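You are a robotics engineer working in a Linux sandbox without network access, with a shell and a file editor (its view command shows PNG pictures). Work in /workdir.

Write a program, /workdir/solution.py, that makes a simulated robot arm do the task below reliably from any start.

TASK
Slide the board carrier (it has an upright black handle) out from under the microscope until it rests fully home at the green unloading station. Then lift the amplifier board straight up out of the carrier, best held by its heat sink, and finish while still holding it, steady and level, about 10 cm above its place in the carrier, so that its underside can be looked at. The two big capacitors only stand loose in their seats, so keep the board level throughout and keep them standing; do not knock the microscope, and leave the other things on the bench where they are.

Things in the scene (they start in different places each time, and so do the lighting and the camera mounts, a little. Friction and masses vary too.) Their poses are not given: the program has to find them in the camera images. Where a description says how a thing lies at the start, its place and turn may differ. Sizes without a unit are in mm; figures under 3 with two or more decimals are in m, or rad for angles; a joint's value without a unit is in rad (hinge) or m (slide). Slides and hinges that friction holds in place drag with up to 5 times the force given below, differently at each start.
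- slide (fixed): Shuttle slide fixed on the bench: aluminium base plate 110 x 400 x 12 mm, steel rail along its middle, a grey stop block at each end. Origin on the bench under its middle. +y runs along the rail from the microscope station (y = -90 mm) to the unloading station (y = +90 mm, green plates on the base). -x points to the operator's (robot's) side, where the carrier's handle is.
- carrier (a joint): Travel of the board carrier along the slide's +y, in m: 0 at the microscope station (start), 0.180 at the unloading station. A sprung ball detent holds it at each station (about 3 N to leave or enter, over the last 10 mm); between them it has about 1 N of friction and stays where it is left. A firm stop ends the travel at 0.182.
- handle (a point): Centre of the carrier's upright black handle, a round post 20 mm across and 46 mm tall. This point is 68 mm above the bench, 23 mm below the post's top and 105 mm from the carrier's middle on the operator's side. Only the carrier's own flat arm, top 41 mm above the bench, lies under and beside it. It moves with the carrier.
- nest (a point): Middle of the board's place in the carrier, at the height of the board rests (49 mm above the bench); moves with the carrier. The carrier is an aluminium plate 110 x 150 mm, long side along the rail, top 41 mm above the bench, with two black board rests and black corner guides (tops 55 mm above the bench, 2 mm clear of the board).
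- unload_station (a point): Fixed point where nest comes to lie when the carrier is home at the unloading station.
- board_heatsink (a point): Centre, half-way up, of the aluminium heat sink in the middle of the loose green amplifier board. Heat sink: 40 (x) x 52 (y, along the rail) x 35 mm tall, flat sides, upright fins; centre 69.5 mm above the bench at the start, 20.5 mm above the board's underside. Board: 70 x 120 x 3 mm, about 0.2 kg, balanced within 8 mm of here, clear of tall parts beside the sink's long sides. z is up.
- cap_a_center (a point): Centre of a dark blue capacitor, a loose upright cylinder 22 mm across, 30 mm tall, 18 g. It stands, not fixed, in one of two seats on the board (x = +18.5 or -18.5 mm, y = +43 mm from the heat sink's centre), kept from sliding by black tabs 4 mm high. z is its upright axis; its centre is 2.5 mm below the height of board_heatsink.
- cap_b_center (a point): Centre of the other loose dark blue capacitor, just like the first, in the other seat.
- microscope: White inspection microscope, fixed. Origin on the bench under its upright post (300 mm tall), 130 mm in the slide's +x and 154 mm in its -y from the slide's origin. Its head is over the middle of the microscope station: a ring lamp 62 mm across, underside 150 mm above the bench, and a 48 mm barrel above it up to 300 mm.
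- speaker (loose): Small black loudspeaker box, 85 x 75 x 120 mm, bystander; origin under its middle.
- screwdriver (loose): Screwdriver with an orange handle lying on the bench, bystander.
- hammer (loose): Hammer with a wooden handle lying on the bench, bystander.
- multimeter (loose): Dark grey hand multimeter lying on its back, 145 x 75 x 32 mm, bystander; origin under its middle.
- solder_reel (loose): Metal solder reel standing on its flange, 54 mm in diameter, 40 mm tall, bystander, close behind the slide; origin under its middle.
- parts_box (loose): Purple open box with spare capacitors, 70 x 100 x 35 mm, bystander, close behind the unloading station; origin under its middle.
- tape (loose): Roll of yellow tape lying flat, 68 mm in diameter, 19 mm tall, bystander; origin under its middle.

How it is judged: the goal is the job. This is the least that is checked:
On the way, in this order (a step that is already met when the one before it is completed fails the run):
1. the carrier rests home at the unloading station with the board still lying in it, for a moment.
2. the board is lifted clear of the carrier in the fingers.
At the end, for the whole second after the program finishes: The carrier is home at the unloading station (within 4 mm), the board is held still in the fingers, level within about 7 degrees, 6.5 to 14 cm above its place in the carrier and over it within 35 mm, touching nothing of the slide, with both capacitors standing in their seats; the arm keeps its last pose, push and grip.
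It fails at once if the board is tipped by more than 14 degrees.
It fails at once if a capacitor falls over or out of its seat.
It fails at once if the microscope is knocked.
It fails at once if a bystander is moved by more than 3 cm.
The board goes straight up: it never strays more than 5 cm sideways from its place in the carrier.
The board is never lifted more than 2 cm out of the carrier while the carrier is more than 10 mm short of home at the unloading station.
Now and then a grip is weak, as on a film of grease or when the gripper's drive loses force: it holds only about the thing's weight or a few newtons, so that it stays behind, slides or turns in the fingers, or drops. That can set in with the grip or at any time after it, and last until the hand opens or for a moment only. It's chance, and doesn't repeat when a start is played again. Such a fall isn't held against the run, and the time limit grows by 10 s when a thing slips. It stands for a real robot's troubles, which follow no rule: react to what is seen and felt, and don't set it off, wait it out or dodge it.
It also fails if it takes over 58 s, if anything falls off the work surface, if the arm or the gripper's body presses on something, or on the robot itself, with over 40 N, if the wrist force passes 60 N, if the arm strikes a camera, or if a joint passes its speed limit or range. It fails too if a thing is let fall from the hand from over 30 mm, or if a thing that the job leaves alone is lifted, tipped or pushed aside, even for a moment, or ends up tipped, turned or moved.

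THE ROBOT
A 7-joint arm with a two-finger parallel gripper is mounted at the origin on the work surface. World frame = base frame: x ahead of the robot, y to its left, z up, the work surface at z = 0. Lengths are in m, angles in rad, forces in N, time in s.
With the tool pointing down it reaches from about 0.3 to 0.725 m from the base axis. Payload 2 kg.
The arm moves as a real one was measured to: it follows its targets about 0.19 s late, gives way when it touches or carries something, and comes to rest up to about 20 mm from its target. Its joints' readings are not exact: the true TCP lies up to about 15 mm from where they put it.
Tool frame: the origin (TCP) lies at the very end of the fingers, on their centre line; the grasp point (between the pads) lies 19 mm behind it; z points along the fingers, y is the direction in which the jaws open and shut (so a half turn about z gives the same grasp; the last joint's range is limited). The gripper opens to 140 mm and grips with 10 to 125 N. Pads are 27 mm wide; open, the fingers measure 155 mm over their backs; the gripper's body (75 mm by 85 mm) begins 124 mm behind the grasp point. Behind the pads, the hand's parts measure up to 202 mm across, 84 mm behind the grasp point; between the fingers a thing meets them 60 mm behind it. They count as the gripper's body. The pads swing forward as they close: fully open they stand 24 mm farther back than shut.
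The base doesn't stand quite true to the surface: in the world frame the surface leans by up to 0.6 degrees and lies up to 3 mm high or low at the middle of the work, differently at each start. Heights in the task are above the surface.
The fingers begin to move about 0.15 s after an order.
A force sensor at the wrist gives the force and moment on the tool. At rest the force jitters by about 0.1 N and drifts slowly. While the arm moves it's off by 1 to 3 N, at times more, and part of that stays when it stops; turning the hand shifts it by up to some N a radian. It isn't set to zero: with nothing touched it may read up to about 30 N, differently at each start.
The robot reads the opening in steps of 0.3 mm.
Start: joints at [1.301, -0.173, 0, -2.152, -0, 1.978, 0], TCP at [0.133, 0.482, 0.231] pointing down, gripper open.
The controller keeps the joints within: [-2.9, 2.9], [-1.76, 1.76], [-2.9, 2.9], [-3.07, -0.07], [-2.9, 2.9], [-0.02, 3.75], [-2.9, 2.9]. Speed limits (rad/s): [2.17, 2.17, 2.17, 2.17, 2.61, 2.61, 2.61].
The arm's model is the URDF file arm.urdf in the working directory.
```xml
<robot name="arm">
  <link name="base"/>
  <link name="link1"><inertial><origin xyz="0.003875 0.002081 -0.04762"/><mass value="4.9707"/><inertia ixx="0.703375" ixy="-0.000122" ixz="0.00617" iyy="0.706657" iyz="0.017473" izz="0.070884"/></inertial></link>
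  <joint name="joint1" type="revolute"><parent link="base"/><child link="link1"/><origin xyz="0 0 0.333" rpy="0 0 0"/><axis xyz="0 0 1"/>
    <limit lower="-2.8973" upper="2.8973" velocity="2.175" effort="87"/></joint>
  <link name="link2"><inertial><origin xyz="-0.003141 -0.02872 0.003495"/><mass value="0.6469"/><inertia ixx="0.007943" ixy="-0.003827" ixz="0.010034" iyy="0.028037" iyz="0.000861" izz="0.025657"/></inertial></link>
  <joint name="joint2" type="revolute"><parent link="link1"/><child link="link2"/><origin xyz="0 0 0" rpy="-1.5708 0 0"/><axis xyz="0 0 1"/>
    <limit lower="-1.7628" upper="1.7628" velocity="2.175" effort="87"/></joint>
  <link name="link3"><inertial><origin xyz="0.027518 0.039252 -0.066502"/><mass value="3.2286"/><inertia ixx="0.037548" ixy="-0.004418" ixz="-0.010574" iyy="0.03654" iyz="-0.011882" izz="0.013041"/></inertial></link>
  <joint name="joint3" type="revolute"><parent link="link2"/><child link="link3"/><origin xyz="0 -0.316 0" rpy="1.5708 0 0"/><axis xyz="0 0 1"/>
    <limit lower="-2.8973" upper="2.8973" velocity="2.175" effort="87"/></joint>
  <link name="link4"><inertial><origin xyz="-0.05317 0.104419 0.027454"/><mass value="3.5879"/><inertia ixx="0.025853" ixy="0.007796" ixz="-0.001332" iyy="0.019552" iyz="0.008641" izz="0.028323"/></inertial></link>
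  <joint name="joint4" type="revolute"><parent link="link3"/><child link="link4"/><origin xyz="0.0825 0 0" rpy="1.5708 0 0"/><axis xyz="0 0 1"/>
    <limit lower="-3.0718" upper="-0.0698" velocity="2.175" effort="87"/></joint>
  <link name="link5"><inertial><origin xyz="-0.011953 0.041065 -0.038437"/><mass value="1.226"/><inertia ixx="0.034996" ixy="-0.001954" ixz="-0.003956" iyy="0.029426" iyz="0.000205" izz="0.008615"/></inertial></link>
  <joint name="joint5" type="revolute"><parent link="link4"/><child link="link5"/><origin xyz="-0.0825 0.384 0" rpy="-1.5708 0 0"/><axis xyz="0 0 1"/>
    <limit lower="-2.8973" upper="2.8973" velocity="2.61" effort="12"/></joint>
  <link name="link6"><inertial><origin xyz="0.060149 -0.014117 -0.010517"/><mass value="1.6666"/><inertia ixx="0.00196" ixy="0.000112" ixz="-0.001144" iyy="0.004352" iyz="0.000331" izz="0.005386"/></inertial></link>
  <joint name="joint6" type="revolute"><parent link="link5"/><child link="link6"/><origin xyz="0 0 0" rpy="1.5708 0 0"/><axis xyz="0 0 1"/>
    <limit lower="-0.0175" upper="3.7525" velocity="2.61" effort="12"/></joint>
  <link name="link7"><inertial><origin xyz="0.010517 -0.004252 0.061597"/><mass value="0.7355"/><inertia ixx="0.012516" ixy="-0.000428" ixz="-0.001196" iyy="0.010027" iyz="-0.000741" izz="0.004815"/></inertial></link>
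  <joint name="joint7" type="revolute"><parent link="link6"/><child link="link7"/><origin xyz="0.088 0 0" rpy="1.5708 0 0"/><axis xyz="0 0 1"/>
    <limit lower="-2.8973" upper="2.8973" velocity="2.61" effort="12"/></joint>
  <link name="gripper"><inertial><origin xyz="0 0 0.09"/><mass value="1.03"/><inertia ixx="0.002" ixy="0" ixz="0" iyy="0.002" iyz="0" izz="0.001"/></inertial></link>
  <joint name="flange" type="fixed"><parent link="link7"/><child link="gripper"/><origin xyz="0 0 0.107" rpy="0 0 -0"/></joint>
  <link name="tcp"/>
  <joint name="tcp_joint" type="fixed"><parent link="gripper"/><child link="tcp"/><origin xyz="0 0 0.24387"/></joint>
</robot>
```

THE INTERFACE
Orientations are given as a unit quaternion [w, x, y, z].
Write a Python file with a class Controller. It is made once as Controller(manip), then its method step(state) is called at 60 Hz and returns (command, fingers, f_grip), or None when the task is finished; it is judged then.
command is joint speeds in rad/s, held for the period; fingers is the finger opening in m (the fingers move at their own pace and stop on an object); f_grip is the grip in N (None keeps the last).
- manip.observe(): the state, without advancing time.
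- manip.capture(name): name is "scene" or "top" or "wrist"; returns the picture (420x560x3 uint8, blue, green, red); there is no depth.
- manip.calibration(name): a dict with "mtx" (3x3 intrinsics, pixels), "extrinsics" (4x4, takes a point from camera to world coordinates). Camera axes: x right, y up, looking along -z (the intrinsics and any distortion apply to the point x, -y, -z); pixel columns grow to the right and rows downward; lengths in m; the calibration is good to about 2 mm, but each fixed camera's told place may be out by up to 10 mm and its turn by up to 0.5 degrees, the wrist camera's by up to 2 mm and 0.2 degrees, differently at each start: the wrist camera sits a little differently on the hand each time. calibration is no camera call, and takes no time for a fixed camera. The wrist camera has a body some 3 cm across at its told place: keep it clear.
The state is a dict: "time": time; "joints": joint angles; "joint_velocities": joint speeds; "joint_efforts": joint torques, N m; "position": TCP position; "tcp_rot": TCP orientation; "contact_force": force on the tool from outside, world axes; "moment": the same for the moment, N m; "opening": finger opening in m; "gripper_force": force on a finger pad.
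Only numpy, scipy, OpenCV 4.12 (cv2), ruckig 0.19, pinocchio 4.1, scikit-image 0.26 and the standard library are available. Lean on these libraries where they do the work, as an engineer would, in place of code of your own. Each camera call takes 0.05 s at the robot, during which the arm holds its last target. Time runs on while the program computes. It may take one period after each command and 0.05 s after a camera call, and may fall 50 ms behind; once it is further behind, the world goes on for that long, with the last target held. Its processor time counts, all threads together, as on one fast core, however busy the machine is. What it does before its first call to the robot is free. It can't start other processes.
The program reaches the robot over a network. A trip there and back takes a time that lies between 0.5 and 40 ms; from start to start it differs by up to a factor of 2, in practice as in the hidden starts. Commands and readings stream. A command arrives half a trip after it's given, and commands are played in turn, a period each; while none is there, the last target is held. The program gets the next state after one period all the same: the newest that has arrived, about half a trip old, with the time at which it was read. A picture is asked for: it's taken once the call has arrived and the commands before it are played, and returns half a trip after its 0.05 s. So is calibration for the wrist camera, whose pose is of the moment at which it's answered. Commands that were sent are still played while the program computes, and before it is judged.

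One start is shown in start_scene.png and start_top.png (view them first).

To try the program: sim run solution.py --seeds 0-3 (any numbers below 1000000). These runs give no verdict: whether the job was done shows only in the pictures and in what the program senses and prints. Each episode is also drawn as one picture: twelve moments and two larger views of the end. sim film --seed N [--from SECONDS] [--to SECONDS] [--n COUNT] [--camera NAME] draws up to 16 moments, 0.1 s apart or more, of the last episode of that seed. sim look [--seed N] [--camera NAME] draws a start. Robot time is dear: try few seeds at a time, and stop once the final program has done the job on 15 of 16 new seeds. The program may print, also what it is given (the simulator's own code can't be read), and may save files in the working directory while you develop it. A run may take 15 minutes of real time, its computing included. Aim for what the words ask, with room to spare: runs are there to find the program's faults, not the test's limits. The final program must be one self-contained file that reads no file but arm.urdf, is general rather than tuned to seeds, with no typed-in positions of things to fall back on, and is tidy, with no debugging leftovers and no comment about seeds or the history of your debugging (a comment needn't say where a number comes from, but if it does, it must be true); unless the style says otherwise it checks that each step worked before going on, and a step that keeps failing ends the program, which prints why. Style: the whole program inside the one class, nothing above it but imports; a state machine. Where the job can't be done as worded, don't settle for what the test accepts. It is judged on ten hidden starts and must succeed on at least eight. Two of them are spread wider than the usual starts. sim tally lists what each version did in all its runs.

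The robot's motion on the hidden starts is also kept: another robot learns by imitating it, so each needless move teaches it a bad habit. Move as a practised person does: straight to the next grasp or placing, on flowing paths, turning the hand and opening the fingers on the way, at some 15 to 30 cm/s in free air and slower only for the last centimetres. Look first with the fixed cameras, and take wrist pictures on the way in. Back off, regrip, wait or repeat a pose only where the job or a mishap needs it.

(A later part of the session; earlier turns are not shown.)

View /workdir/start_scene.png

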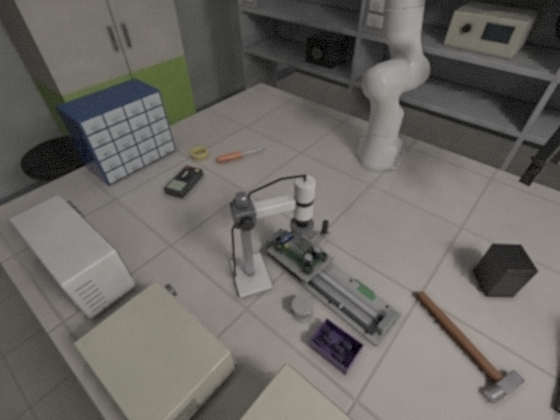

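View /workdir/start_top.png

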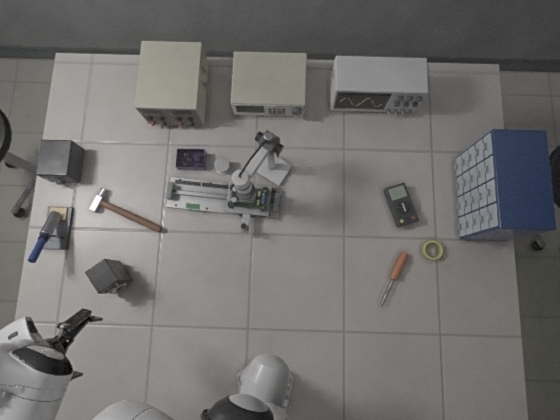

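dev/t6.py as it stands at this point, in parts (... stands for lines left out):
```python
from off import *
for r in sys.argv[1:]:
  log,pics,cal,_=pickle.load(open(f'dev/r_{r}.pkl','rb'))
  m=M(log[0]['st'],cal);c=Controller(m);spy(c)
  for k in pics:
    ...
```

View /workdir/pics/film_16_10.png

View /workdir/dev/P9.png

View /workdir/dev/W9.png

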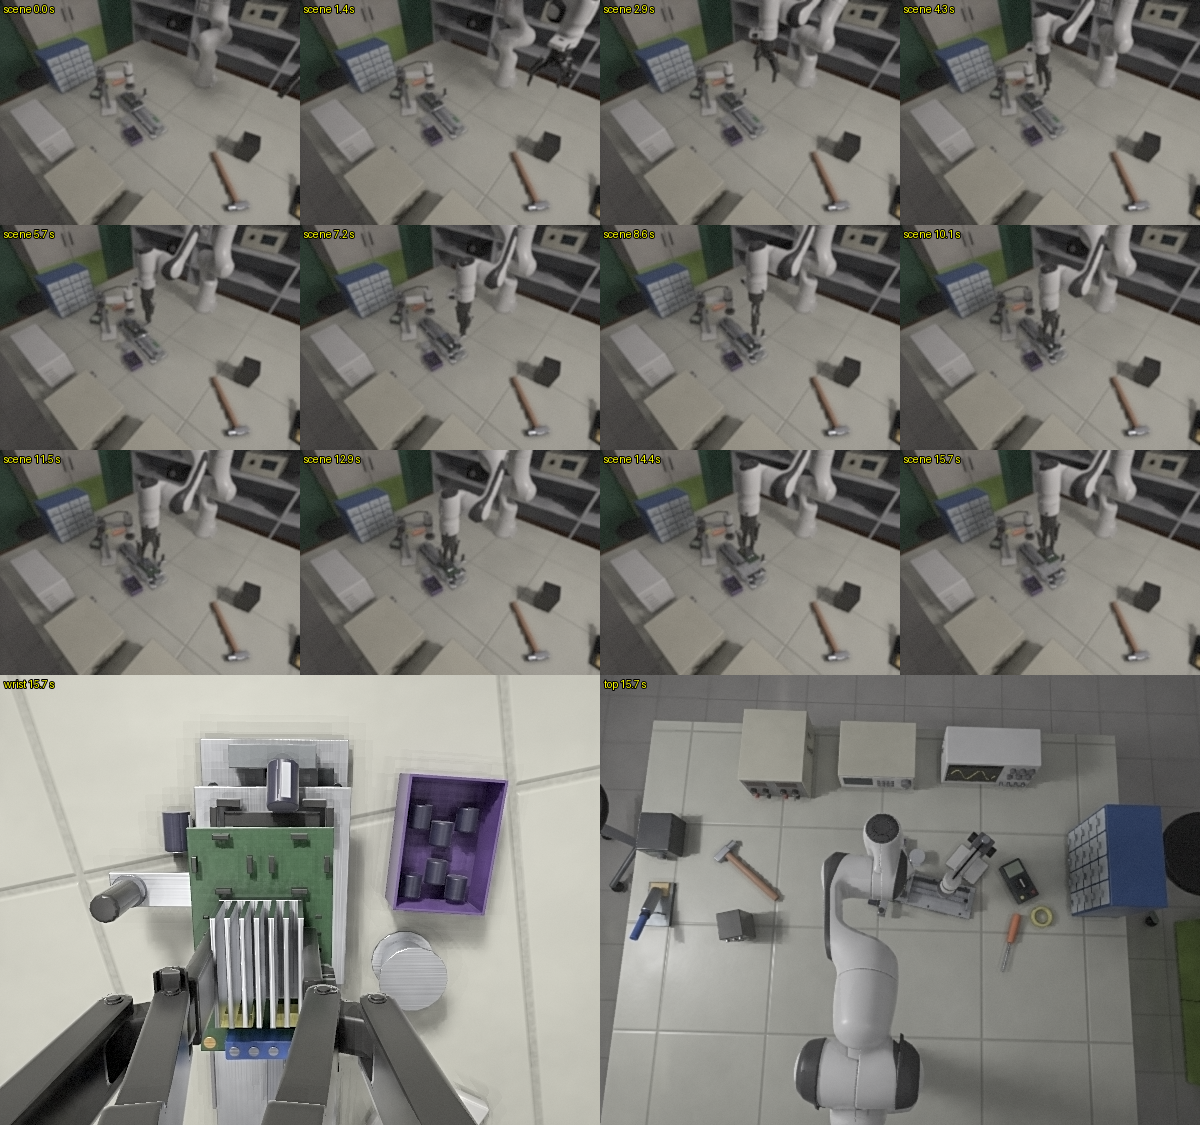

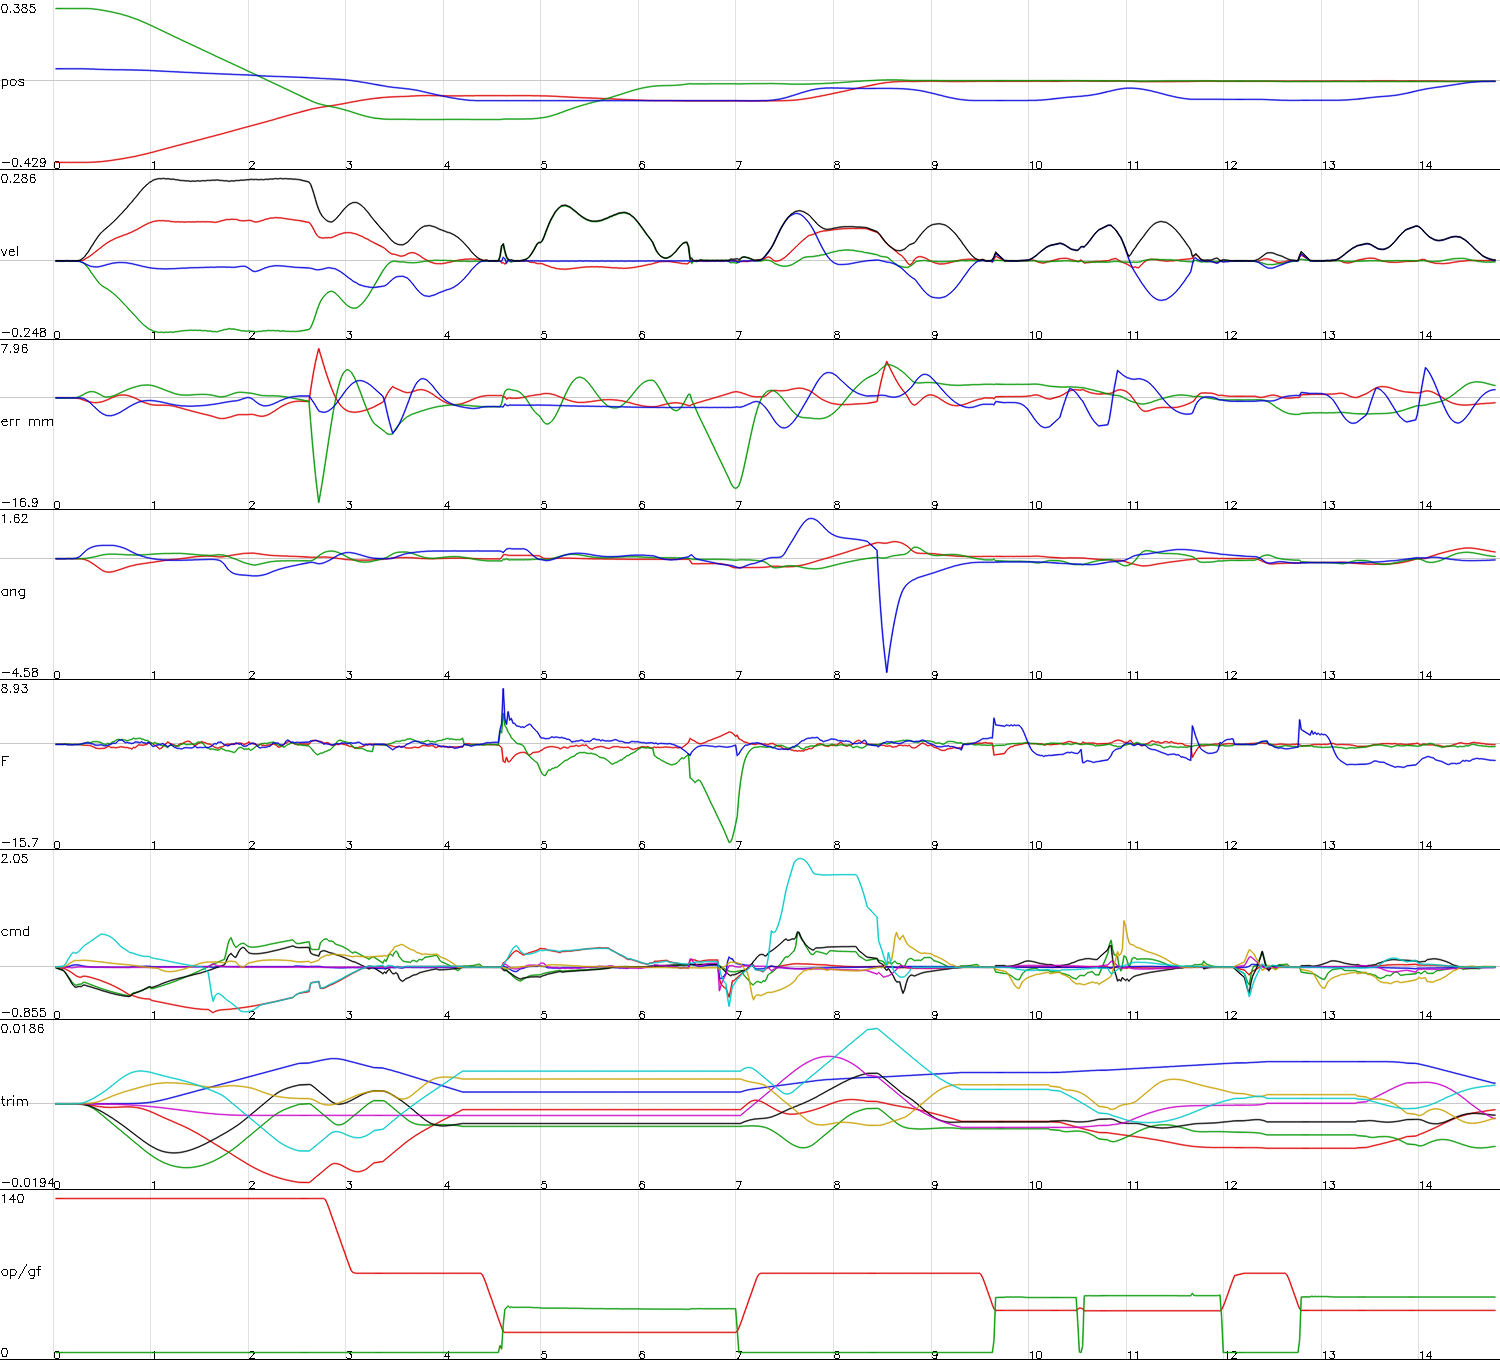

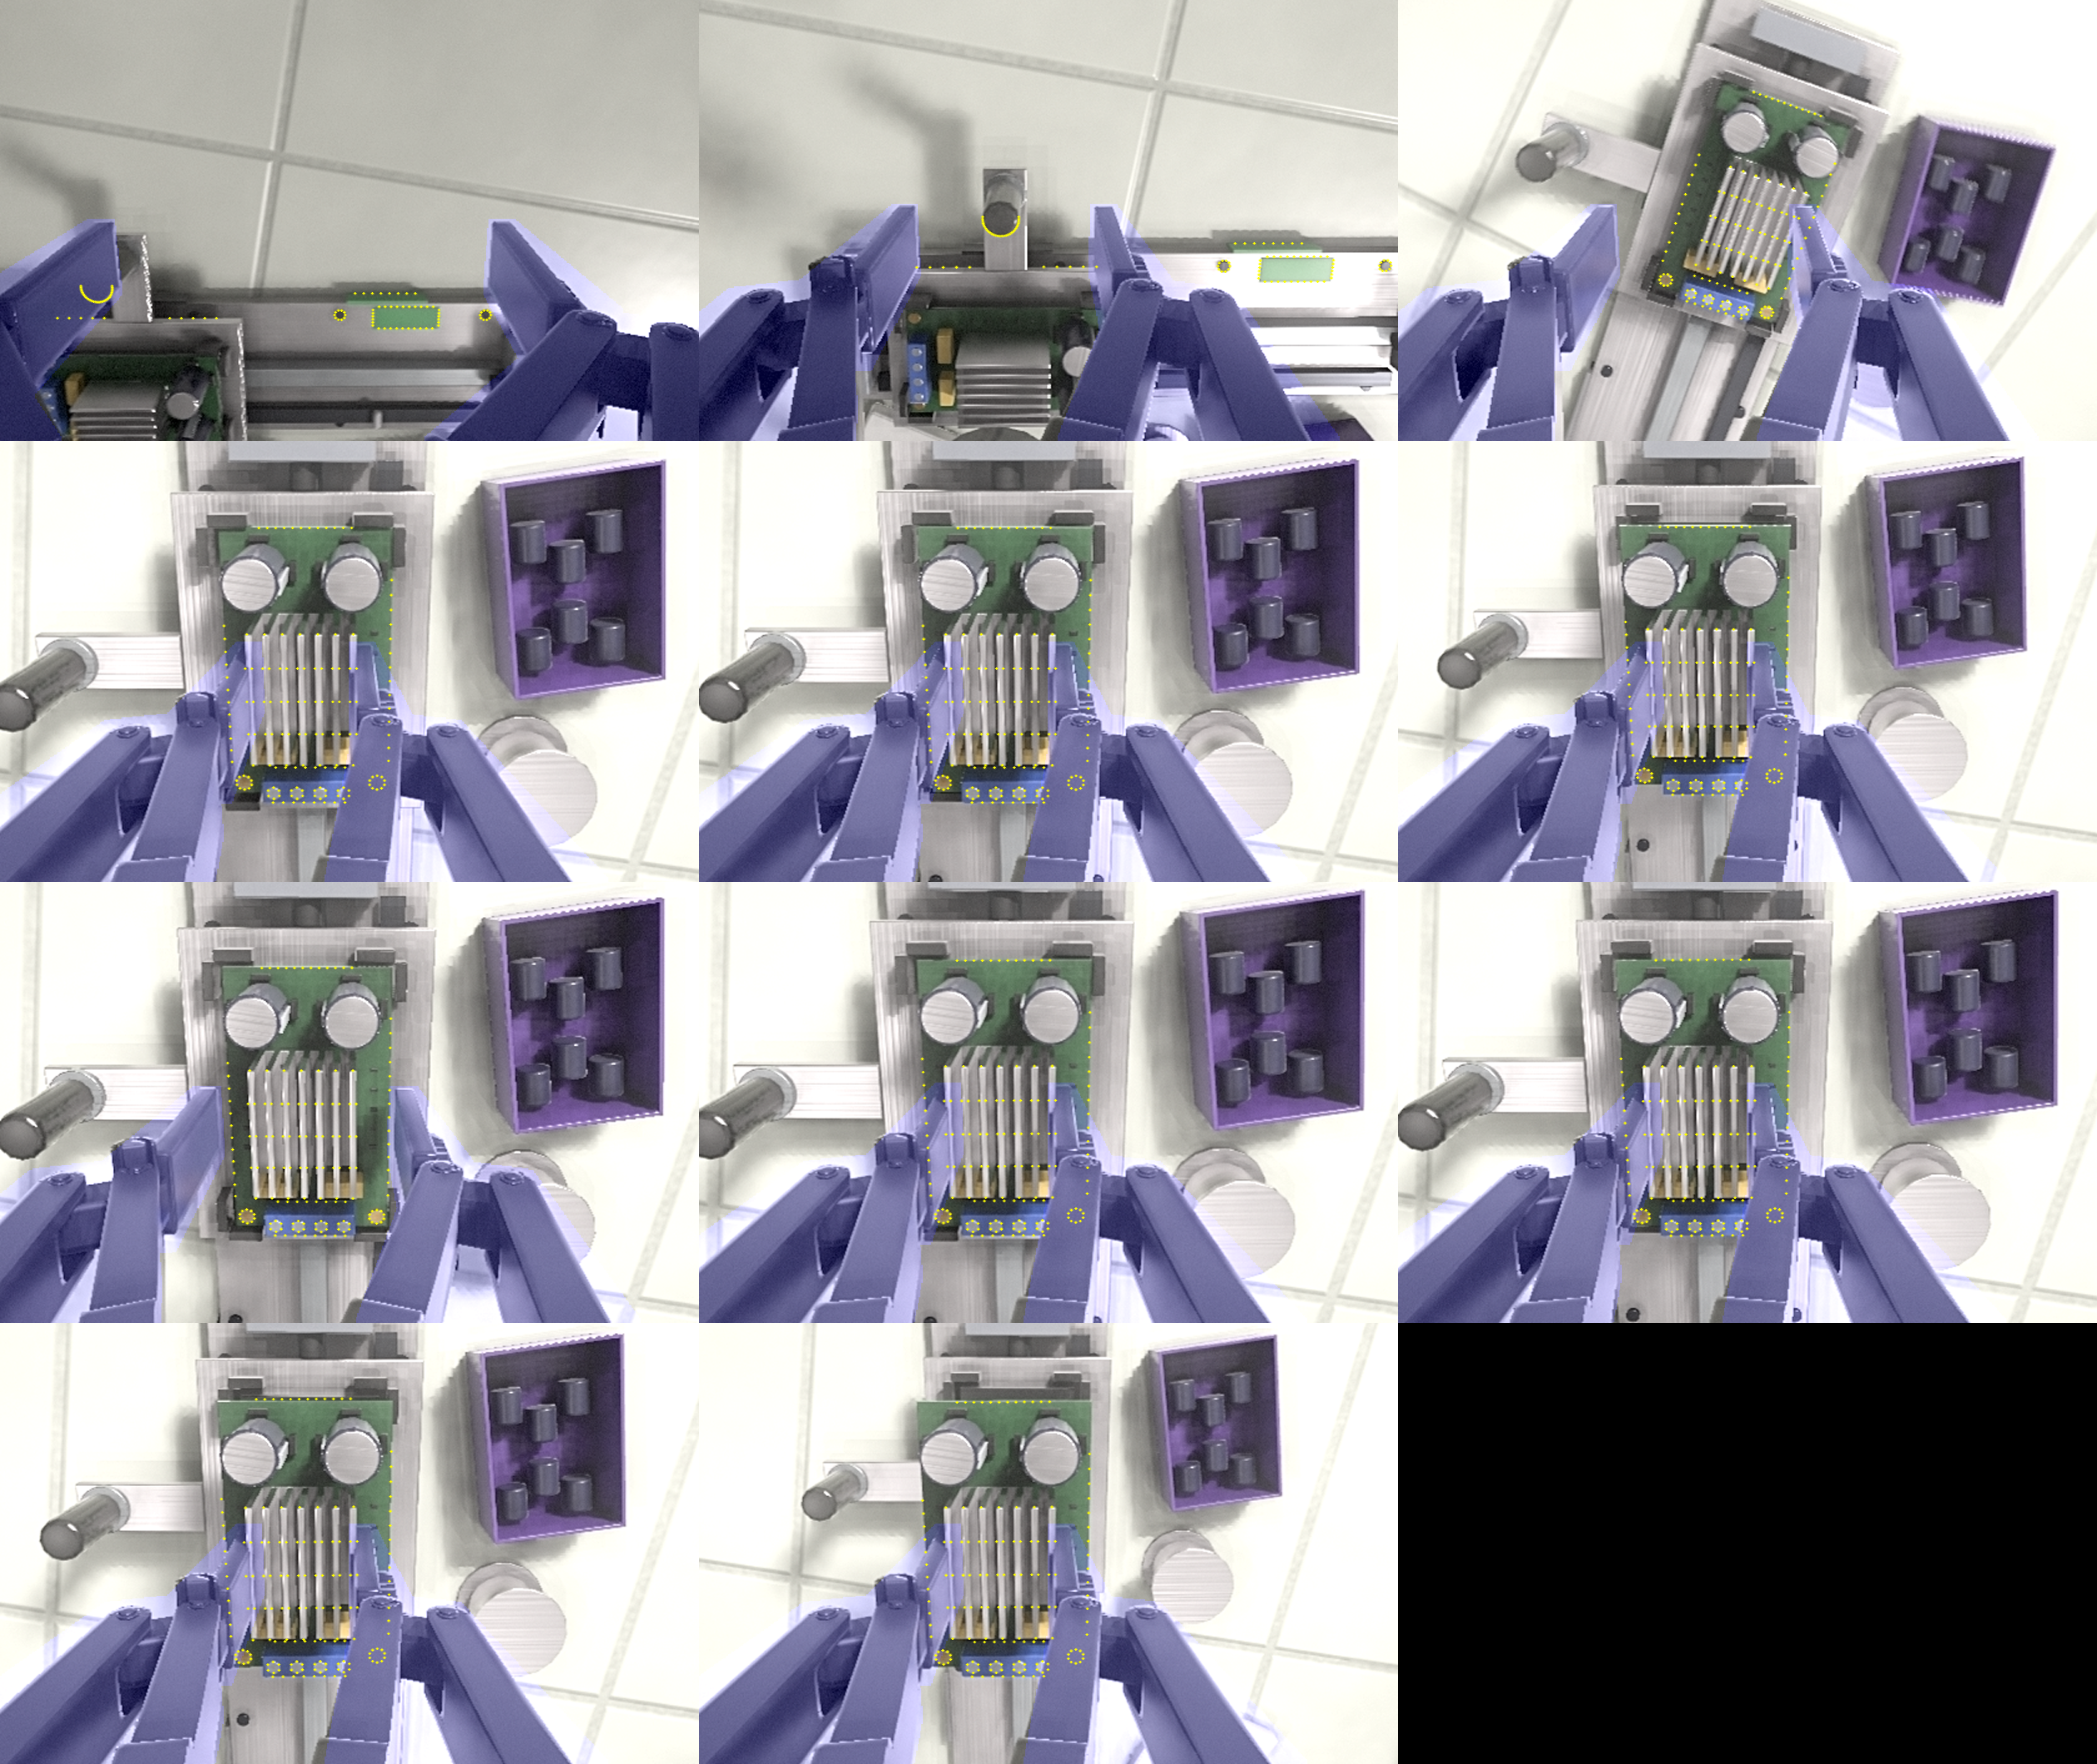

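```bash
cd /workdir; python - <<'E'
s=open('solution.py').read()
def rep(a,b,n=1):
    global s
    assert s.count(a)==n,a
    s=s.replace(a,b)
rep("SINK_Z = 0.059","SINK_Z = 0.060")
rep('''        guess = view["hand"] @ self.in_hand
        board, share = self.track(view, guess, self.board_outlines, self.BOARD_SPREAD)
        if share < 0.6:
            board = self.find(view, guess, self.board_outlines, self.BOARD_SPREAD, reach=16)
        if board is None:
            return False
''','''        guess = view["hand"] @ self.in_hand
        board, share = self.fit(view, guess, self.board_outlines[1], self.BOARD_SPREAD, (3, 2, 2))
        if share < 0.85:
            found, found_share = self.find(view, guess, self.board_outlines, self.BOARD_SPREAD, reach=16)
            if found_share > share + 0.05:
                board, share = found, found_share
        if share < self.LEAST_SHARE:
            return False
''')
a=s.index("    def track(");b=s.index("    def look_at_held_board")
s=s[:a]+'''    def find(self, view, guess, outlines, spread, reach):
        """Search around a guess, at other heights and turns too if need be; returns as fit() does.

        Of the two outlines, the rough one includes parts with play and only leads the way.
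        """
        rough, exact = outlines
        best, best_share = guess, 0.0
        for height, turn in ((0, 0), (0.008, 0), (-0.008, 0), (0, 0.04), (0, -0.04), (0.016, 0), (-0.016, 0)):
            frame = self.search(view, guess @ self.shift(0, 0, height, turn), rough, reach)
            frame, _ = self.fit(view, frame, rough, spread, (7, 5, 3))
            frame, share = self.fit(view, frame, exact, spread, (4, 2, 2))
            if share > best_share:
                best, best_share = frame, share
            if best_share > 0.72:
                break
        return best, best_share

    def look_at_slide(self):
        """Correct the slide's pose from a wrist picture; tells whether that worked."""
        frame, share = self.find(self.wrist_view(), self.slide, self.slide_outlines(), self.SLIDE_SPREAD, reach=60)
        if share < self.LEAST_SHARE:
            return False
        self.slide = frame
        return True

    def look_at_carrier(self):
        """Correct the carrier's travel from a wrist picture; tells whether that worked."""
        frame, share = self.find(self.wrist_view(), self.slide, self.carrier_outlines(), self.CARRIER_SPREAD, reach=48)
        if share < self.LEAST_SHARE:
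            return False
        moved = self.slide[:3, :3].T @ (frame[:3, 3] - self.slide[:3, 3])
        self.slide = self.slide @ self.shift(moved[0], 0, 0)
        self.travel += moved[1]
        return True

'''+s[b:]
rep('''            board = self.find(self.wrist_view(), self.board, self.board_outlines, self.BOARD_SPREAD, reach=36)
            if board is None:''','''            board, share = self.find(self.wrist_view(), self.board, self.board_outlines, self.BOARD_SPREAD, reach=36)
            if share < self.LEAST_SHARE:''')
rep('''0.04, 0.04, 0.04)
''','''0.04, 0.04, 0.04)
    LEAST_SHARE = 0.5  # of a thing's outline that must lie on edges for it to count as seen
''')
rep("slid > 0.003","slid > 0.0035")
open('solution.py','w').write(s)
E
cat > dev/t6.py <<'E'
from off import *
for r in sys.argv[1:]:
  log,pics,cal,_=pickle.load(open(f'dev/r_{r}.pkl','rb'))
  m=M(log[0]['st'],cal);c=Controller(m);spy(c);o=[]
  for k in pics:
    if k['state'] not in('aim_at_board','grip_sink','ease_board_out','lift_board','hold_board'): continue
    c.obs=k['st'];m.st=k['o'];m.im={'wrist':k['im']};c.fits=[]
    if k['state']=='aim_at_board': v=c.wrist_view();c.board,sh=c.find(v,k['board'],c.board_outlines,c.BOARD_SPREAD,36);o.append(f'| {sh:.2f}')
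    else:
        if k['state']=='grip_sink': c.in_hand=np.linalg.inv(c.hand_frame(k['st']['joints']))@c.board
        ok=c.look_at_held_board()
        if k['state']=='grip_sink': g=c.in_hand
        d=c.difference(g,c.in_hand);o.append(f"{d[0]*1e3:.1f}mm {np.degrees(d[1]):.1f}d ({c.fits[0][3]:.2f},{len(c.fits)},{int(c.capacitors_stand)})")
  print(r,*o)
E
python dev/t6.py 1 2 3 4 5 6 7 8 9 10; cat solution.py
```

```text
1 | 0.93 0.0mm 0.0d (0.96,1,1) 0.1mm 0.0d (0.95,1,1) 0.2mm 0.2d (0.96,1,1) 0.4mm 0.2d (0.96,1,1)
2 | 0.84 0.0mm 0.0d (0.41,3,1) 0.2mm 0.0d (0.68,15,1) 0.6mm 0.1d (0.70,15,1) 0.6mm 0.1d (0.76,3,1)
3 | 0.95 0.0mm 0.0d (0.98,1,1) 0.2mm 0.2d (0.96,1,1) 0.1mm 0.2d (0.98,1,1) 0.8mm 0.4d (0.98,1,1)
4 | 0.91 0.0mm 0.0d (0.68,3,1) 0.2mm 0.2d (0.92,1,1) 0.3mm 0.2d (0.95,1,1) 0.7mm 0.3d (0.95,1,1)
5 | 0.86 0.0mm 0.0d (0.95,1,1) 0.2mm 0.0d (0.95,1,1) 0.2mm 0.1d (0.95,1,1) 0.5mm 0.0d (0.93,1,1)
6 | 0.90 0.0mm 0.0d (0.90,1,1) 0.1mm 0.1d (0.90,1,1) 0.6mm 0.1d (0.86,1,1) 0.6mm 0.2d (0.90,1,1)
7 | 0.90 0.0mm 0.0d (0.97,1,1) 0.0mm 0.1d (0.97,1,1) 0.4mm 0.2d (0.97,1,1) 0.5mm 0.3d (0.96,1,1)
8 | 0.96 0.0mm 0.0d (0.13,3,1) 0.1mm 0.2d (0.95,1,1) | 0.98 0.0mm 0.0d (0.96,1,1) 1.0mm 0.6d (0.96,1,1) | 0.98 0.0mm 0.0d (0.94,1,1) 0.0mm 0.1d (0.94,1,1) 0.3mm 0.1d (0.95,1,1) 0.5mm 0.1d (0.93,1,1)
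9 | 0.94 0.0mm 0.0d (0.94,1,1) 0.0mm 0.0d (0.95,1,1) 6.7mm 0.3d (0.92,1,1) | 0.90 0.0mm 0.0d (0.92,1,1) 0.7mm 0.3d (0.90,1,1) 2.8mm 0.9d (0.90,1,1) 0.5mm 0.1d (0.91,1,1)
10 | 0.92 0.0mm 0.0d (0.54,3,1) 0.2mm 0.1d (0.93,1,1) 5.5mm 0.5d (0.92,1,1) | 0.97 0.0mm 0.0d (0.61,3,0) 0.1mm 0.1d (0.91,1,0) 0.5mm 0.2d (0.92,1,0) 0.6mm 0.4d (0.91,1,0)
import cv2
import numpy as np
import pinocchio as pin
import ruckig
from scipy.spatial.transform import Rotation


class Controller:
    """Slides the carrier home by its handle, then lifts the board by its heat sink.

    A state machine: each state is a method that runs once a period and returns the next
    state, or None to stay. Hand poses are 6-vectors (x, y, z, lean about x, lean about y,
    yaw); the hand's path is a sum of overlapping jerk-limited strokes.
    """

    DT = 1 / 60
    ATTEMPTS = 4

    # Layout, in the slide's frame.
    HANDLE_X = -0.105
    START_Y = -0.090
    HOME = 0.180
    STOP = 0.182
    NEST_Z = 0.049
    HANDLE_WIDTH = 0.020
    SINK_WIDTH = 0.040

    # Fingertip heights above the bench, openings and forces.
    CRUISE_Z = 0.170
    CROSS_Z = 0.125
    HOVER_Z = 0.110
    HANDLE_Z = 0.060
    SINK_Z = 0.060
    LIFT = 0.100
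    OPEN = 0.072
    HANDLE_GRIP = 40.0
    SINK_GRIP = 50.0
    STOP_FORCE = 12.0
    PUSH_LIMIT = 32.0
    BOARD_WEIGHT = 2.2

    # The arm's servo: a joint impedance plus a Cartesian one at the flange.
    JOINT_STIFFNESS = np.diag([40.0, 30, 50, 25, 35, 25, 10])
    JOINT_DAMPING = np.diag([4.0, 6, 5, 5, 3, 2, 1])
    HAND_STIFFNESS = np.diag([400.0, 400, 400, 15, 15, 15])
    HAND_DAMPING = np.diag([37.0, 37, 37, 2, 2, 2])
    JOINT_FRICTION = np.array([0.8, 1.0, 0.0, 0.85, 0.3, 0.55, 0.35])
    SERVO_DELAY = 0.10
    PICTURE_DELAY = 0.02

    # How far a fit may be expected to move a thing along and about its own axes.
    FIXED_CAMERA_SPREAD = (0.01, 0.01, 1e-4, 1e-4, 1e-4, 0.05)
    SLIDE_SPREAD = (0.02, 0.02, 0.008, 0.01, 0.01, 0.03)
    CARRIER_SPREAD = (0.01, 0.01, 1e-3, 1e-4, 1e-4, 1e-4)
    BOARD_SPREAD = (0.01, 0.01, 0.01, 0.04, 0.04, 0.04)
    LEAST_SHARE = 0.5  # of a thing's outline that must lie on edges for it to count as seen

    # Picture channels in which an outline's inside stands out.
    BRIGHT, DARK, GREEN, BLUE = range(4)

    def __init__(self, manip):
        self.model = pin.buildModelFromUrdf("arm.urdf")
        self.data = self.model.createData()
        self.tcp = self.model.getFrameId("tcp")
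        self.flange = self.model.getFrameId("gripper")
        self.build_outlines()

        self.manip = manip
        self.obs = manip.observe()
        self.wrist = manip.calibration("wrist")
        self.hand_eye = np.linalg.inv(self.hand_frame(self.obs["joints"])) @ self.wrist["extrinsics"]

        self.target = np.array(self.obs["joints"])
        self.q_ref = self.target.copy()
        self.v_ref = np.zeros(7)
        self.friction = np.zeros(7)
        self.trim = np.zeros(7)
        self.history = [(self.obs["time"], self.q_ref)]
        self.goal = self.hand_pose(self.hand_frame(self.q_ref))
        self.ref = self.goal.copy()
        self.ref_rate = np.zeros(6)
        self.strokes = []
        self.clock = 0.0
        self.load = np.zeros(3)
        self.push = np.zeros(3)
        self.in_contact = False
        self.force = np.array(self.obs["contact_force"])
        self.force_zero = self.force.copy()
        self.fingers = self.obs["opening"]
        self.grip = self.HANDLE_GRIP

        self.slide = None
        self.travel = 0.0
        self.hand_offset = 0.0
        self.drag = 0.0
        self.after_release = None
        self.nest = None
        self.board = None
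        self.in_hand = None
        self.as_gripped = None
        self.grip_height = 0.0
        self.capacitors_stand = False
        self.setbacks = {}
        self.state = self.locate
        self.entered = 0.0

    def step(self, state):
        self.obs = state
        self.force += 0.3 * (state["contact_force"] - self.force)
        following = self.state()
        if following is not None:
            self.state, self.entered = following, self.clock
        elif self.elapsed() > 10.0:
            self.state = self.give_up(f"stuck in {self.state.__name__}")
        if self.state == self.finished:
            return None
        return self.servo(), self.fingers, self.grip

    # ------------------------------------------------------------------ states: the carrier

    def locate(self):
        """Find the slide with a fixed camera and set off for the handle, turning the hand early."""
        for camera in ("top", "scene"):
            self.slide = self.find_slide(camera)
            if self.slide is not None:
                goal = self.handle_pose(self.CRUISE_Z, aside=0.02)
                self.steer(np.r_[self.goal[:3], goal[3:]], 0.08, 0.2)
                self.steer(goal, 0.28, 0.4)
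                return self.approach_handle
        return self.setback("the slide is not seen", self.locate)

    def approach_handle(self):
        """A first wrist picture takes out most of the fixed camera's and the arm's error."""
        if self.remaining() < 0.11:
            self.look_at_slide()
            self.fingers = self.OPEN
            self.steer(self.handle_pose(self.HOVER_Z), 0.08, 0.3)
            return self.aim_at_handle

    def aim_at_handle(self):
        if np.linalg.norm((self.goal - self.ref)[:2]) < 0.012:
            if not self.look_at_slide():
                return self.setback("the handle is not seen", self.aim_at_handle)
            self.descend(self.handle_pose(self.HANDLE_Z), 0.09)
            return self.descend_to_handle

    def descend_to_handle(self):
        if self.blocked():
            return self.setback("the way down to the handle is blocked", self.leave_handle(self.refind_handle))
        if self.arrived(0.004):
            self.close_fingers(self.HANDLE_GRIP)
            return self.grip_handle

    def grip_handle(self):
        if self.holding(self.HANDLE_WIDTH):
            self.hand_offset = self.travel - self.hand_along_rail()
            self.steer(self.goal + self.along_rail(max(self.HOME - self.travel - 0.004, 0)), 0.16, 0.4)
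            return self.slide_carrier
        if self.elapsed() > 0.8:
            return self.setback("the handle is not in the fingers", self.leave_handle(self.refind_handle))

    def slide_carrier(self):
        if not self.follow_carrier():
            return self.setback("the handle slipped", self.leave_handle(self.refind_handle))
        if self.remaining() < 0.03:
            self.steer(self.goal + self.along_rail(0.05), 0.035, 0.1)
            return self.seat_carrier

    def seat_carrier(self):
        """Go on slowly through the detent until the end stop is felt."""
        if not self.follow_carrier():
            return self.setback("the handle slipped", self.leave_handle(self.refind_handle))
        stalled = self.speed() < 0.015 and self.resistance() > max(self.drag + 5.0, self.STOP_FORCE)
        if stalled and self.travel > self.HOME - 0.006:
            self.slide = self.slide @ self.shift(0, self.travel - self.STOP, 0)
            self.travel = self.STOP
            return self.leave_handle(self.cross_to_board)
        if self.resistance() > self.PUSH_LIMIT or self.remaining() == 0:
            return self.setback("the carrier is not home", self.leave_handle(self.refind_handle))

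    def release_handle(self):
        if self.obs["opening"] > self.HANDLE_WIDTH + 0.008 and self.elapsed() > 0.2:
            self.in_contact = False
            self.steer(np.r_[self.goal[:2], self.handle_pose(self.CROSS_Z)[2:]], 0.18)
            return self.after_release

    def refind_handle(self):
        """After a mishap: see from above how far the carrier has come."""
        if self.remaining() < 0.005:
            if not self.look_at_carrier():
                return self.setback("the handle is not seen", self.refind_handle)
            self.descend(self.handle_pose(self.HANDLE_Z), 0.09)
            return self.descend_to_handle

    # ------------------------------------------------------------------ states: the board

    def cross_to_board(self):
        if self.handle_pose(self.CROSS_Z)[2] - self.ref[2] < 0.055:
            self.nest = None
            self.board = self.slide @ self.shift(0, self.START_Y + self.travel, self.NEST_Z)
            self.steer(self.sink_pose(self.CROSS_Z), 0.17)
            return self.aim_at_board

    def aim_at_board(self):
        if self.remaining() < 0.025 and self.obs["opening"] > self.OPEN - 0.005:
            board, share = self.find(self.wrist_view(), self.board, self.board_outlines, self.BOARD_SPREAD, reach=36)
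            if share < self.LEAST_SHARE:
                return self.setback("the board is not seen", self.aim_at_board)
            if self.nest is None:
                short = (self.board[:3, 3] - board[:3, 3]) @ self.slide[:3, 1]
                if short > 0.018:
                    self.travel -= short
                    self.steer(self.handle_pose(self.CROSS_Z), 0.17)
                    return self.setback("the carrier is not home", self.refind_handle)
                self.nest = board
            elif self.difference(self.nest, board)[1] > np.radians(12):
                return self.give_up("the board has come to lie askew")
            self.board = board
            self.descend(self.sink_pose(self.SINK_Z), 0.11)
            return self.descend_to_sink

    def descend_to_sink(self):
        if self.blocked():
            self.halt()
            self.steer(self.sink_pose(self.HOVER_Z), 0.12)
            return self.setback("the way down to the heat sink is blocked", self.aim_at_board)
        if self.arrived(0.004):
            self.close_fingers(self.SINK_GRIP)
            return self.grip_sink

    def grip_sink(self):
        """Note how the board sits in the hand, then ease it off its rests."""
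        if self.firm():
            self.in_hand = np.linalg.inv(self.hand_frame(self.obs["joints"])) @ self.board
            if self.look_at_held_board():
                self.as_gripped = self.in_hand
                self.grip_height = self.obs["position"][2]
                self.load = np.array([0, 0, self.BOARD_WEIGHT])
                self.steer(self.goal + [0, 0, 0.03, 0, 0, 0], 0.045, 0.3)
                return self.ease_board_out
        if self.elapsed() > 0.8:
            return self.setback("the grip on the heat sink is not firm", self.let_go_of_board())

    def ease_board_out(self):
        if not self.firm() or self.obs["position"][2] > self.grip_height + 0.006:
            mishap = self.check_board()
            if mishap is None:
                self.in_contact = False
                self.steer(self.carry_pose(self.LIFT), 0.11, 0.4)
            return mishap or self.lift_board

    def lift_board(self):
        if not self.firm() or self.remaining() < self.LIFT / 2:
            return self.check_board() or self.hold_board

    def hold_board(self):
        if not self.firm() or (self.arrived(0.006) and self.speed() < 0.004):
            mishap = self.check_board()
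            if mishap is None and not self.capacitors_stand:
                return self.give_up("a capacitor is not seen standing in its seat")
            if mishap is None:
                print(f"{self.obs['time']:.1f} s: done, the board is held level above its place in the carrier")
            return mishap or self.finished

    def set_board_down(self):
        if not self.holding(self.SINK_WIDTH) or (self.remaining() == 0 and self.speed() < 0.01):
            return self.let_go_of_board()

    def finished(self):
        """The final state: step() ends the program on reaching it."""

    # ------------------------------------------------------------------ actions shared by states

    def descend(self, goal, speed):
        """Line up over the goal while going down to it."""
        self.force_zero = self.force.copy()
        self.steer(np.r_[goal[:2], self.goal[2], goal[3:]], 0.08, 0.4)
        self.steer(goal, speed, 0.4)

    def close_fingers(self, grip):
        self.force_zero = self.force.copy()
        self.fingers, self.grip = 0.0, grip
        self.in_contact = True

    def follow_carrier(self):
        """Track the carrier's travel and lean into its drag; false if the handle is lost."""
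        play = max(self.obs["opening"] - self.HANDLE_WIDTH, 0) / 2
        self.travel = self.hand_along_rail() + self.hand_offset - play
        self.load = (1.5 + 0.6 * np.clip(self.resistance(), 0, self.PUSH_LIMIT)) * self.along_rail(1)[:3]
        if self.travel < self.HOME - 0.02:
            self.drag = max(self.drag, self.resistance())
        return self.holding(self.HANDLE_WIDTH)

    def leave_handle(self, then):
        """Stop pushing and open the fingers."""
        self.halt()
        self.steer(np.r_[self.obs["position"], self.goal[3:]], 0.1, 1.0)
        self.load = np.zeros(3)
        self.fingers = self.OPEN
        self.after_release = then
        return self.release_handle

    def check_board(self):
        """None if the board sits in the fingers as it did; else the state that deals with it."""
        if not self.holding(self.SINK_WIDTH):
            return self.setback("the board slipped out of the fingers", self.let_go_of_board())
        seen = self.look_at_held_board()
        slid, tipped = self.difference(self.as_gripped, self.in_hand)
        if not seen or not self.firm() or slid > 0.0035 or tipped > np.radians(3):
            self.halt()
            down = self.carry_pose(0.0)
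            self.steer(np.r_[down[:2], self.goal[2], down[3:]], 0.05, 0.4)
            self.steer(down, 0.12, 0.4)
            return self.setback("the board does not sit firmly in the fingers", self.set_board_down)

    def let_go_of_board(self):
        self.halt()
        self.load = np.zeros(3)
        self.in_contact = False
        self.fingers = self.OPEN
        self.board = self.nest
        return self.aim_at_board

    def setback(self, reason, retry):
        """Go on with the state `retry`, unless the same thing has gone wrong too often."""
< truncated lines 336-493 >
... v + pin.crba(self.model, self.data, q) @ a + self.JOINT_FRICTION * self.friction
        self.push += 0.25 * (self.load - self.push)
        torque += self.jacobian(q, self.tcp)[:3].T @ self.push
        target = q + np.linalg.solve(stiffness, torque) + 0.3 * error + self.trim
        target = np.clip(target, self.model.lowerPositionLimit + 0.03, self.model.upperPositionLimit - 0.03)

        command = (target - self.target) / self.DT
        command /= max(1.0, np.max(np.abs(command) / (0.85 * self.model.velocityLimit)))
        self.target = self.target + command * self.DT
        return command

    # ------------------------------------------------------------------ vision

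    def build_outlines(self):
        """Outlines are rows of (point, direction to the inside, channel), written here in mm."""

        def edge(start, end, inside, channel, count):
            points = np.linspace(start, end, count + 2)[1:-1] / 1000
            return np.c_[points, np.tile([*inside, 0, channel], (count, 1))]

        def rectangle(x0, x1, y0, y1, z, channel, across, along):
            return np.vstack([edge((x0, y0, z), (x0, y1, z), (1, 0), channel, along),
                              edge((x1, y0, z), (x1, y1, z), (-1, 0), channel, along),
                              edge((x0, y0, z), (x1, y0, z), (0, 1), channel, across),
                              edge((x0, y1, z), (x1, y1, z), (0, -1), channel, across)])

        def disc(x, y, z, radius, channel, count, arc=(0, 360)):
            angle = np.radians(np.linspace(*arc, 2 * count + 1)[1::2])
            out = np.c_[np.cos(angle), np.sin(angle), 0 * angle]
            return np.c_[([x, y, z] + radius * out) / 1000, -out, np.full(count, channel)]

        self.plate_centre = np.array([-0.044, 0.105, 0.0125])
        self.base_outline = np.vstack([
            rectangle(-53, -35, 80, 130, 12.5, self.GREEN, 6, 10),
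            edge((-58, 60, 0), (-58, 120, 0), (1, 0), self.GREEN, 8),
            *(disc(-47, y, 14, 4, self.DARK, 10) for y in (55, 165))])
        self.strip_outline = rectangle(32, 44, 0, 170, 15, self.DARK, 0, 12)
        self.carrier_outline = np.vstack([
            disc(-105, 0, 91, 9.3, self.DARK, 30, (-100, 100)),
            edge((-55, -65, 34), (-55, -15, 34), (1, 0), self.BRIGHT, 5),
            edge((-55, 15, 34), (-55, 65, 34), (1, 0), self.BRIGHT, 5)])
        self.cap_outlines = [disc(x, 43, 33, 9.8, self.BRIGHT, 20) for x in (-18.5, 18.5)]
        self.pcb_outline = np.vstack([
            edge((-35, -50, 3), (-35, 25, 3), (1, 0), self.GREEN, 12),
            edge((35, -50, 3), (35, 45, 3), (-1, 0), self.GREEN, 14),
            edge((-22, 60, 3), (22, 60, 3), (0, -1), self.GREEN, 12)])
        board = np.vstack([
            self.pcb_outline,
            *(rectangle(x - 1.2, x + 1.2, -26, 26, 38, self.BRIGHT, 1, 3) for x in np.linspace(-19, 19, 7)),
            *(disc(x, -54.3, 3.5, 3.5, self.BRIGHT, 10) for x in (-30, 30)),
            *(disc(x, -52, 15.7, 2.7, self.BRIGHT, 6) for x in (-15, -5, 5, 15)),
            edge((-20, -57, 15), (20, -57, 15), (0, 1), self.BLUE, 8),
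            edge((-20, -47, 3), (20, -47, 3), (0, -1), self.BLUE, 8)])
        self.board_outlines = np.vstack([board, *self.cap_outlines]), board

    def carrier_outlines(self):
        """A rough outline of the carrier at its present travel, with the loose board, and an exact one."""
        travel = np.r_[0, self.START_Y + self.travel, np.zeros(5)]
        board = np.vstack([self.pcb_outline, *self.cap_outlines])[::2] + np.r_[0, 0, self.NEST_Z, np.zeros(4)]
        return np.vstack([self.carrier_outline, board]) + travel, self.carrier_outline + travel

    def slide_outlines(self):
        rough, exact = self.carrier_outlines()
        return np.vstack([self.base_outline, self.strip_outline, rough]), np.vstack([self.base_outline, exact])

    @staticmethod
    def make_view(picture, mtx, camera_frame, hidden=None):
        """A picture as contrast channels that depend little on the lighting, with its camera."""
        blue, green, red = cv2.split(cv2.GaussianBlur(picture.astype(np.float32), (0, 0), 0.8) + 12)
        bright = cv2.log((blue + green + red) / 3)
        greenness = 2.5 * np.maximum(green - np.maximum(blue, red), 0) / (green + 20)
        blueness = 1.5 * np.maximum(blue - green, 0) / (blue + 20)
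        return {"channels": np.stack([bright, -bright, greenness, blueness]),
                "hidden": np.zeros(bright.shape, bool) if hidden is None else hidden,
                "camera": camera_frame,
                "matrix": (mtx * [1, -1, -1]) @ np.linalg.inv(camera_frame)[:3]}

    def wrist_view(self):
        before = self.obs
        picture = self.manip.capture("wrist")
        after = self.manip.observe()
        span = max(after["time"] - before["time"], self.DT)
        share = min(self.PICTURE_DELAY / span, 1.0)
        hand = self.hand_frame((1 - share) * before["joints"] + share * after["joints"])
        view = self.make_view(picture, self.wrist["mtx"], hand @ self.hand_eye)
        view["hand"] = hand
        for opening in (before["opening"], after["opening"]):
            view["hidden"] |= self.finger_mask(view, opening)
        return view

    def finger_mask(self, view, opening):
        half = opening / 2
        back = 0.024 * (opening / 0.14) ** 2
        pad = (0.0135, [(half, -0.003 - back), (half + 0.007, -0.003 - back),
                        (half, -0.07 - back), (half + 0.015, -0.07 - back)])
        links = (0.019, [(half + 0.001, -0.080 - back), (half + 0.026, -0.087 - back),
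                         (0.008 + 0.3 * half, -0.147), (0.052 + 0.3 * half, -0.147)])
        mask = np.zeros(view["hidden"].shape, np.uint8)
        for side in (-1, 1):
            for depth, corners in (pad, links):
                points = np.array([(x, side * y, z) for x in (-depth, depth) for y, z in corners])
                pixels = self.project(view, view["hand"], points)
                cv2.fillConvexPoly(mask, cv2.convexHull(np.int32(pixels)), 1)
        return cv2.dilate(mask, np.ones((7, 7), np.uint8)) > 0

    @staticmethod
    def project(view, frame, points):
        matrix = view["matrix"] @ frame
        rays = points @ matrix[:, :3].T + matrix[:, 3]
        return rays[:, :2] / rays[:, 2:]

    def project_outline(self, view, frame, outline):
        """Pixels of an outline and the normals there, pointing to its inside."""
        points, inward = outline[:, :3], outline[:, 3:6]
        pixels = self.project(view, frame, points)
        tangents = self.project(view, frame, points + 1e-4 * np.cross(inward, [0, 0, 1])) - pixels
        normals = tangents[:, ::-1] * [1, -1] / np.linalg.norm(tangents, axis=1, keepdims=True)
        side = np.sum(normals * (self.project(view, frame, points + 1e-4 * inward) - pixels), axis=1)
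        return pixels, normals * np.sign(side)[:, None]

    @staticmethod
    def sample(view, pixels, channel):
        """Channel values at pixels (n x m x 2), and whether each pixel is in plain view."""
        height, width = view["hidden"].shape
        u = np.clip(pixels[..., 0], 0, width - 1).astype(np.float32)
        v = np.clip(pixels[..., 1], 0, height - 1).astype(np.float32)
        rows = v + np.float32(height * channel[:, None])
        values = cv2.remap(view["channels"].reshape(-1, width), u, rows, cv2.INTER_LINEAR)
        inside = (u > 0) & (u < width - 1) & (v > 0) & (v < height - 1)
        return values, inside & ~view["hidden"][v.astype(int), u.astype(int)]

    def contrast(self, view, pixels, normals, channel, gap):
        """How much (-1 to 1) the inside of an outline stands out; zero where it is hidden."""
        inner, inner_seen = self.sample(view, pixels + gap * normals, channel)
        outer, outer_seen = self.sample(view, pixels - gap * normals, channel)
        return np.clip((inner - outer) / 0.35, -1, 1) * (inner_seen & outer_seen)

    def outline_contrast(self, view, frame, outline, gap):
        pixels, normals = self.project_outline(view, frame, outline)
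        return self.contrast(view, pixels[:, None], normals[:, None], outline[:, 6], gap).mean()

    def search(self, view, frame, outline, reach):
        """Shift a frame horizontally, by up to `reach` pixels, to where its outline shows best."""
        pixels, normals = self.project_outline(view, frame, outline)
        steps = np.linspace(-reach, reach, 2 * min(reach // 2, 14) + 1)
        shifts = np.stack(np.meshgrid(steps, steps), -1).reshape(1, -1, 2)
        gap = max(1.5, steps[1] - steps[0])
        score = self.contrast(view, pixels[:, None] + shifts, normals[:, None], outline[:, 6], gap).sum(0)
        centre = outline[:, :3].mean(0)
        old = frame @ np.r_[centre, 1]
        new = self.back_project(view, self.project(view, frame, centre[None])[0] + shifts[0, score.argmax()], old[2])
        return self.shift(*(new - old[:3])) @ frame

    @staticmethod
    def back_project(view, pixel, height):
        ray = np.linalg.solve(view["matrix"][:, :3], np.r_[pixel, 1])
        origin = view["camera"][:3, 3]
        return origin + ray * (height - origin[2]) / ray[2]

    def fit(self, view, frame, outline, spread, reaches):
        """Fit a frame's outline to the picture's edges (robust Gauss-Newton).

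        `spread` is how far the frame is expected to move along and about its own axes.
        Returns the frame and the share of the outline's visible points that lie on an edge.
        """
        moved = np.zeros(6)
        points = outline[:, :3]
        for reach in reaches:
            pixels, normals = self.project_outline(view, frame, outline)
            offsets = np.arange(-reach - 1.5, reach + 1.6, 0.5)
            profile, seen = self.sample(view, pixels[:, None] + offsets[:, None] * normals[:, None], outline[:, 6])
            slope = (profile[:, 4:] - profile[:, :-4]) * (seen[:, 4:] & seen[:, :-4])
            offsets = offsets[2:-2]
            peaks = (slope[:, 1:-1] >= slope[:, :-2]) & (slope[:, 1:-1] > slope[:, 2:])
            merit = peaks * np.minimum(slope[:, 1:-1], 0.5) * np.exp(-0.5 * (offsets[1:-1] / reach) ** 2)
            best = merit.argmax(1) + 1
            left, peak, right = (slope[np.arange(len(best)), best + k] for k in (-1, 0, 1))
            miss = offsets[best] + 0.25 * np.clip((right - left) / np.maximum(2 * peak - left - right, 1e-6), -1, 1)
            strength = np.clip((merit.max(1) - 0.05) / 0.15, 0, 1)

            jac = np.column_stack([np.sum(normals * (self.project(view, frame @ pin.exp6(twist).homogeneous, points)
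                                                     - pixels), axis=1) for twist in 1e-5 * np.eye(6)]) / 1e-5
            change = np.zeros(6)
            for _ in range(4):
                weight = strength / (1 + ((miss - jac @ change) / (0.35 * reach)) ** 2) ** 2
                prior = 1 / np.square(spread)
                change = np.linalg.solve(jac.T @ (weight[:, None] * jac) + np.diag(prior),
                                         jac.T @ (weight * miss) - prior * moved)
            frame, moved = frame @ pin.exp6(change).homogeneous, moved + change
        on_edge = (strength > 0.2) & (np.abs(miss - jac @ change) < 1.3)
        visible = seen.all(1)
        return frame, np.sum(on_edge & visible) / max(visible.sum(), 0.55 * len(outline))

    def find_slide(self, camera):
        """Turn the slide's outline about each green spot of a fixed camera's picture."""
        calibration = self.manip.calibration(camera)
        view = self.make_view(self.manip.capture(camera), calibration["mtx"], calibration["extrinsics"])
        outline, _ = self.slide_outlines()
        green = view["channels"][self.GREEN] * np.exp(view["channels"][self.BRIGHT])
        spots = cv2.GaussianBlur(green, (0, 0), 2.5) - cv2.GaussianBlur(green, (0, 0), 7)
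        best_score, best = -np.inf, None
        for _ in range(3):
            pixel = cv2.minMaxLoc(spots)[3]
            cv2.circle(spots, pixel, 15, 0, -1)
            plate = self.back_project(view, pixel, self.plate_centre[2])
            for yaw in np.radians(np.arange(-75, 76, 1.5)):
                frame = self.shift(*plate, yaw) @ self.shift(*-self.plate_centre)
                score = self.outline_contrast(view, frame, outline, 2.0)
                if score > best_score:
                    best_score, best = score, frame
        frame, _ = self.fit(view, best, outline, self.FIXED_CAMERA_SPREAD, (3, 2, 2))
        return frame if best_score > 0.3 else None

    def find(self, view, guess, outlines, spread, reach):
        """Search around a guess, at other heights and turns too if need be; returns as fit() does.

        Of the two outlines, the rough one includes parts with play and only leads the way.
        """
        rough, exact = outlines
        best, best_share = guess, 0.0
        for height, turn in ((0, 0), (0.008, 0), (-0.008, 0), (0, 0.04), (0, -0.04), (0.016, 0), (-0.016, 0)):
            frame = self.search(view, guess @ self.shift(0, 0, height, turn), rough, reach)
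            frame, _ = self.fit(view, frame, rough, spread, (7, 5, 3))
            frame, share = self.fit(view, frame, exact, spread, (4, 2, 2))
            if share > best_share:
                best, best_share = frame, share
            if best_share > 0.72:
                break
        return best, best_share

    def look_at_slide(self):
        """Correct the slide's pose from a wrist picture; tells whether that worked."""
        frame, share = self.find(self.wrist_view(), self.slide, self.slide_outlines(), self.SLIDE_SPREAD, reach=60)
        if share < self.LEAST_SHARE:
            return False
        self.slide = frame
        return True

    def look_at_carrier(self):
        """Correct the carrier's travel from a wrist picture; tells whether that worked."""
        frame, share = self.find(self.wrist_view(), self.slide, self.carrier_outlines(), self.CARRIER_SPREAD, reach=48)
        if share < self.LEAST_SHARE:
            return False
        moved = self.slide[:3, :3].T @ (frame[:3, 3] - self.slide[:3, 3])
        self.slide = self.slide @ self.shift(moved[0], 0, 0)
        self.travel += moved[1]
        return True

    def look_at_held_board(self):
        """Update the board's place in the hand from a wrist picture; tells whether that worked."""
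        view = self.wrist_view()
        guess = view["hand"] @ self.in_hand
        board, share = self.fit(view, guess, self.board_outlines[1], self.BOARD_SPREAD, (3, 2, 2))
        if share < 0.85:
            found, found_share = self.find(view, guess, self.board_outlines, self.BOARD_SPREAD, reach=16)
            if found_share > share + 0.05:
                board, share = found, found_share
        if share < self.LEAST_SHARE:
            return False
        self.in_hand = np.linalg.inv(view["hand"]) @ board
        self.capacitors_stand = all(self.outline_contrast(view, board, cap, 3.5) > 0.4 for cap in self.cap_outlines)
        return True
```

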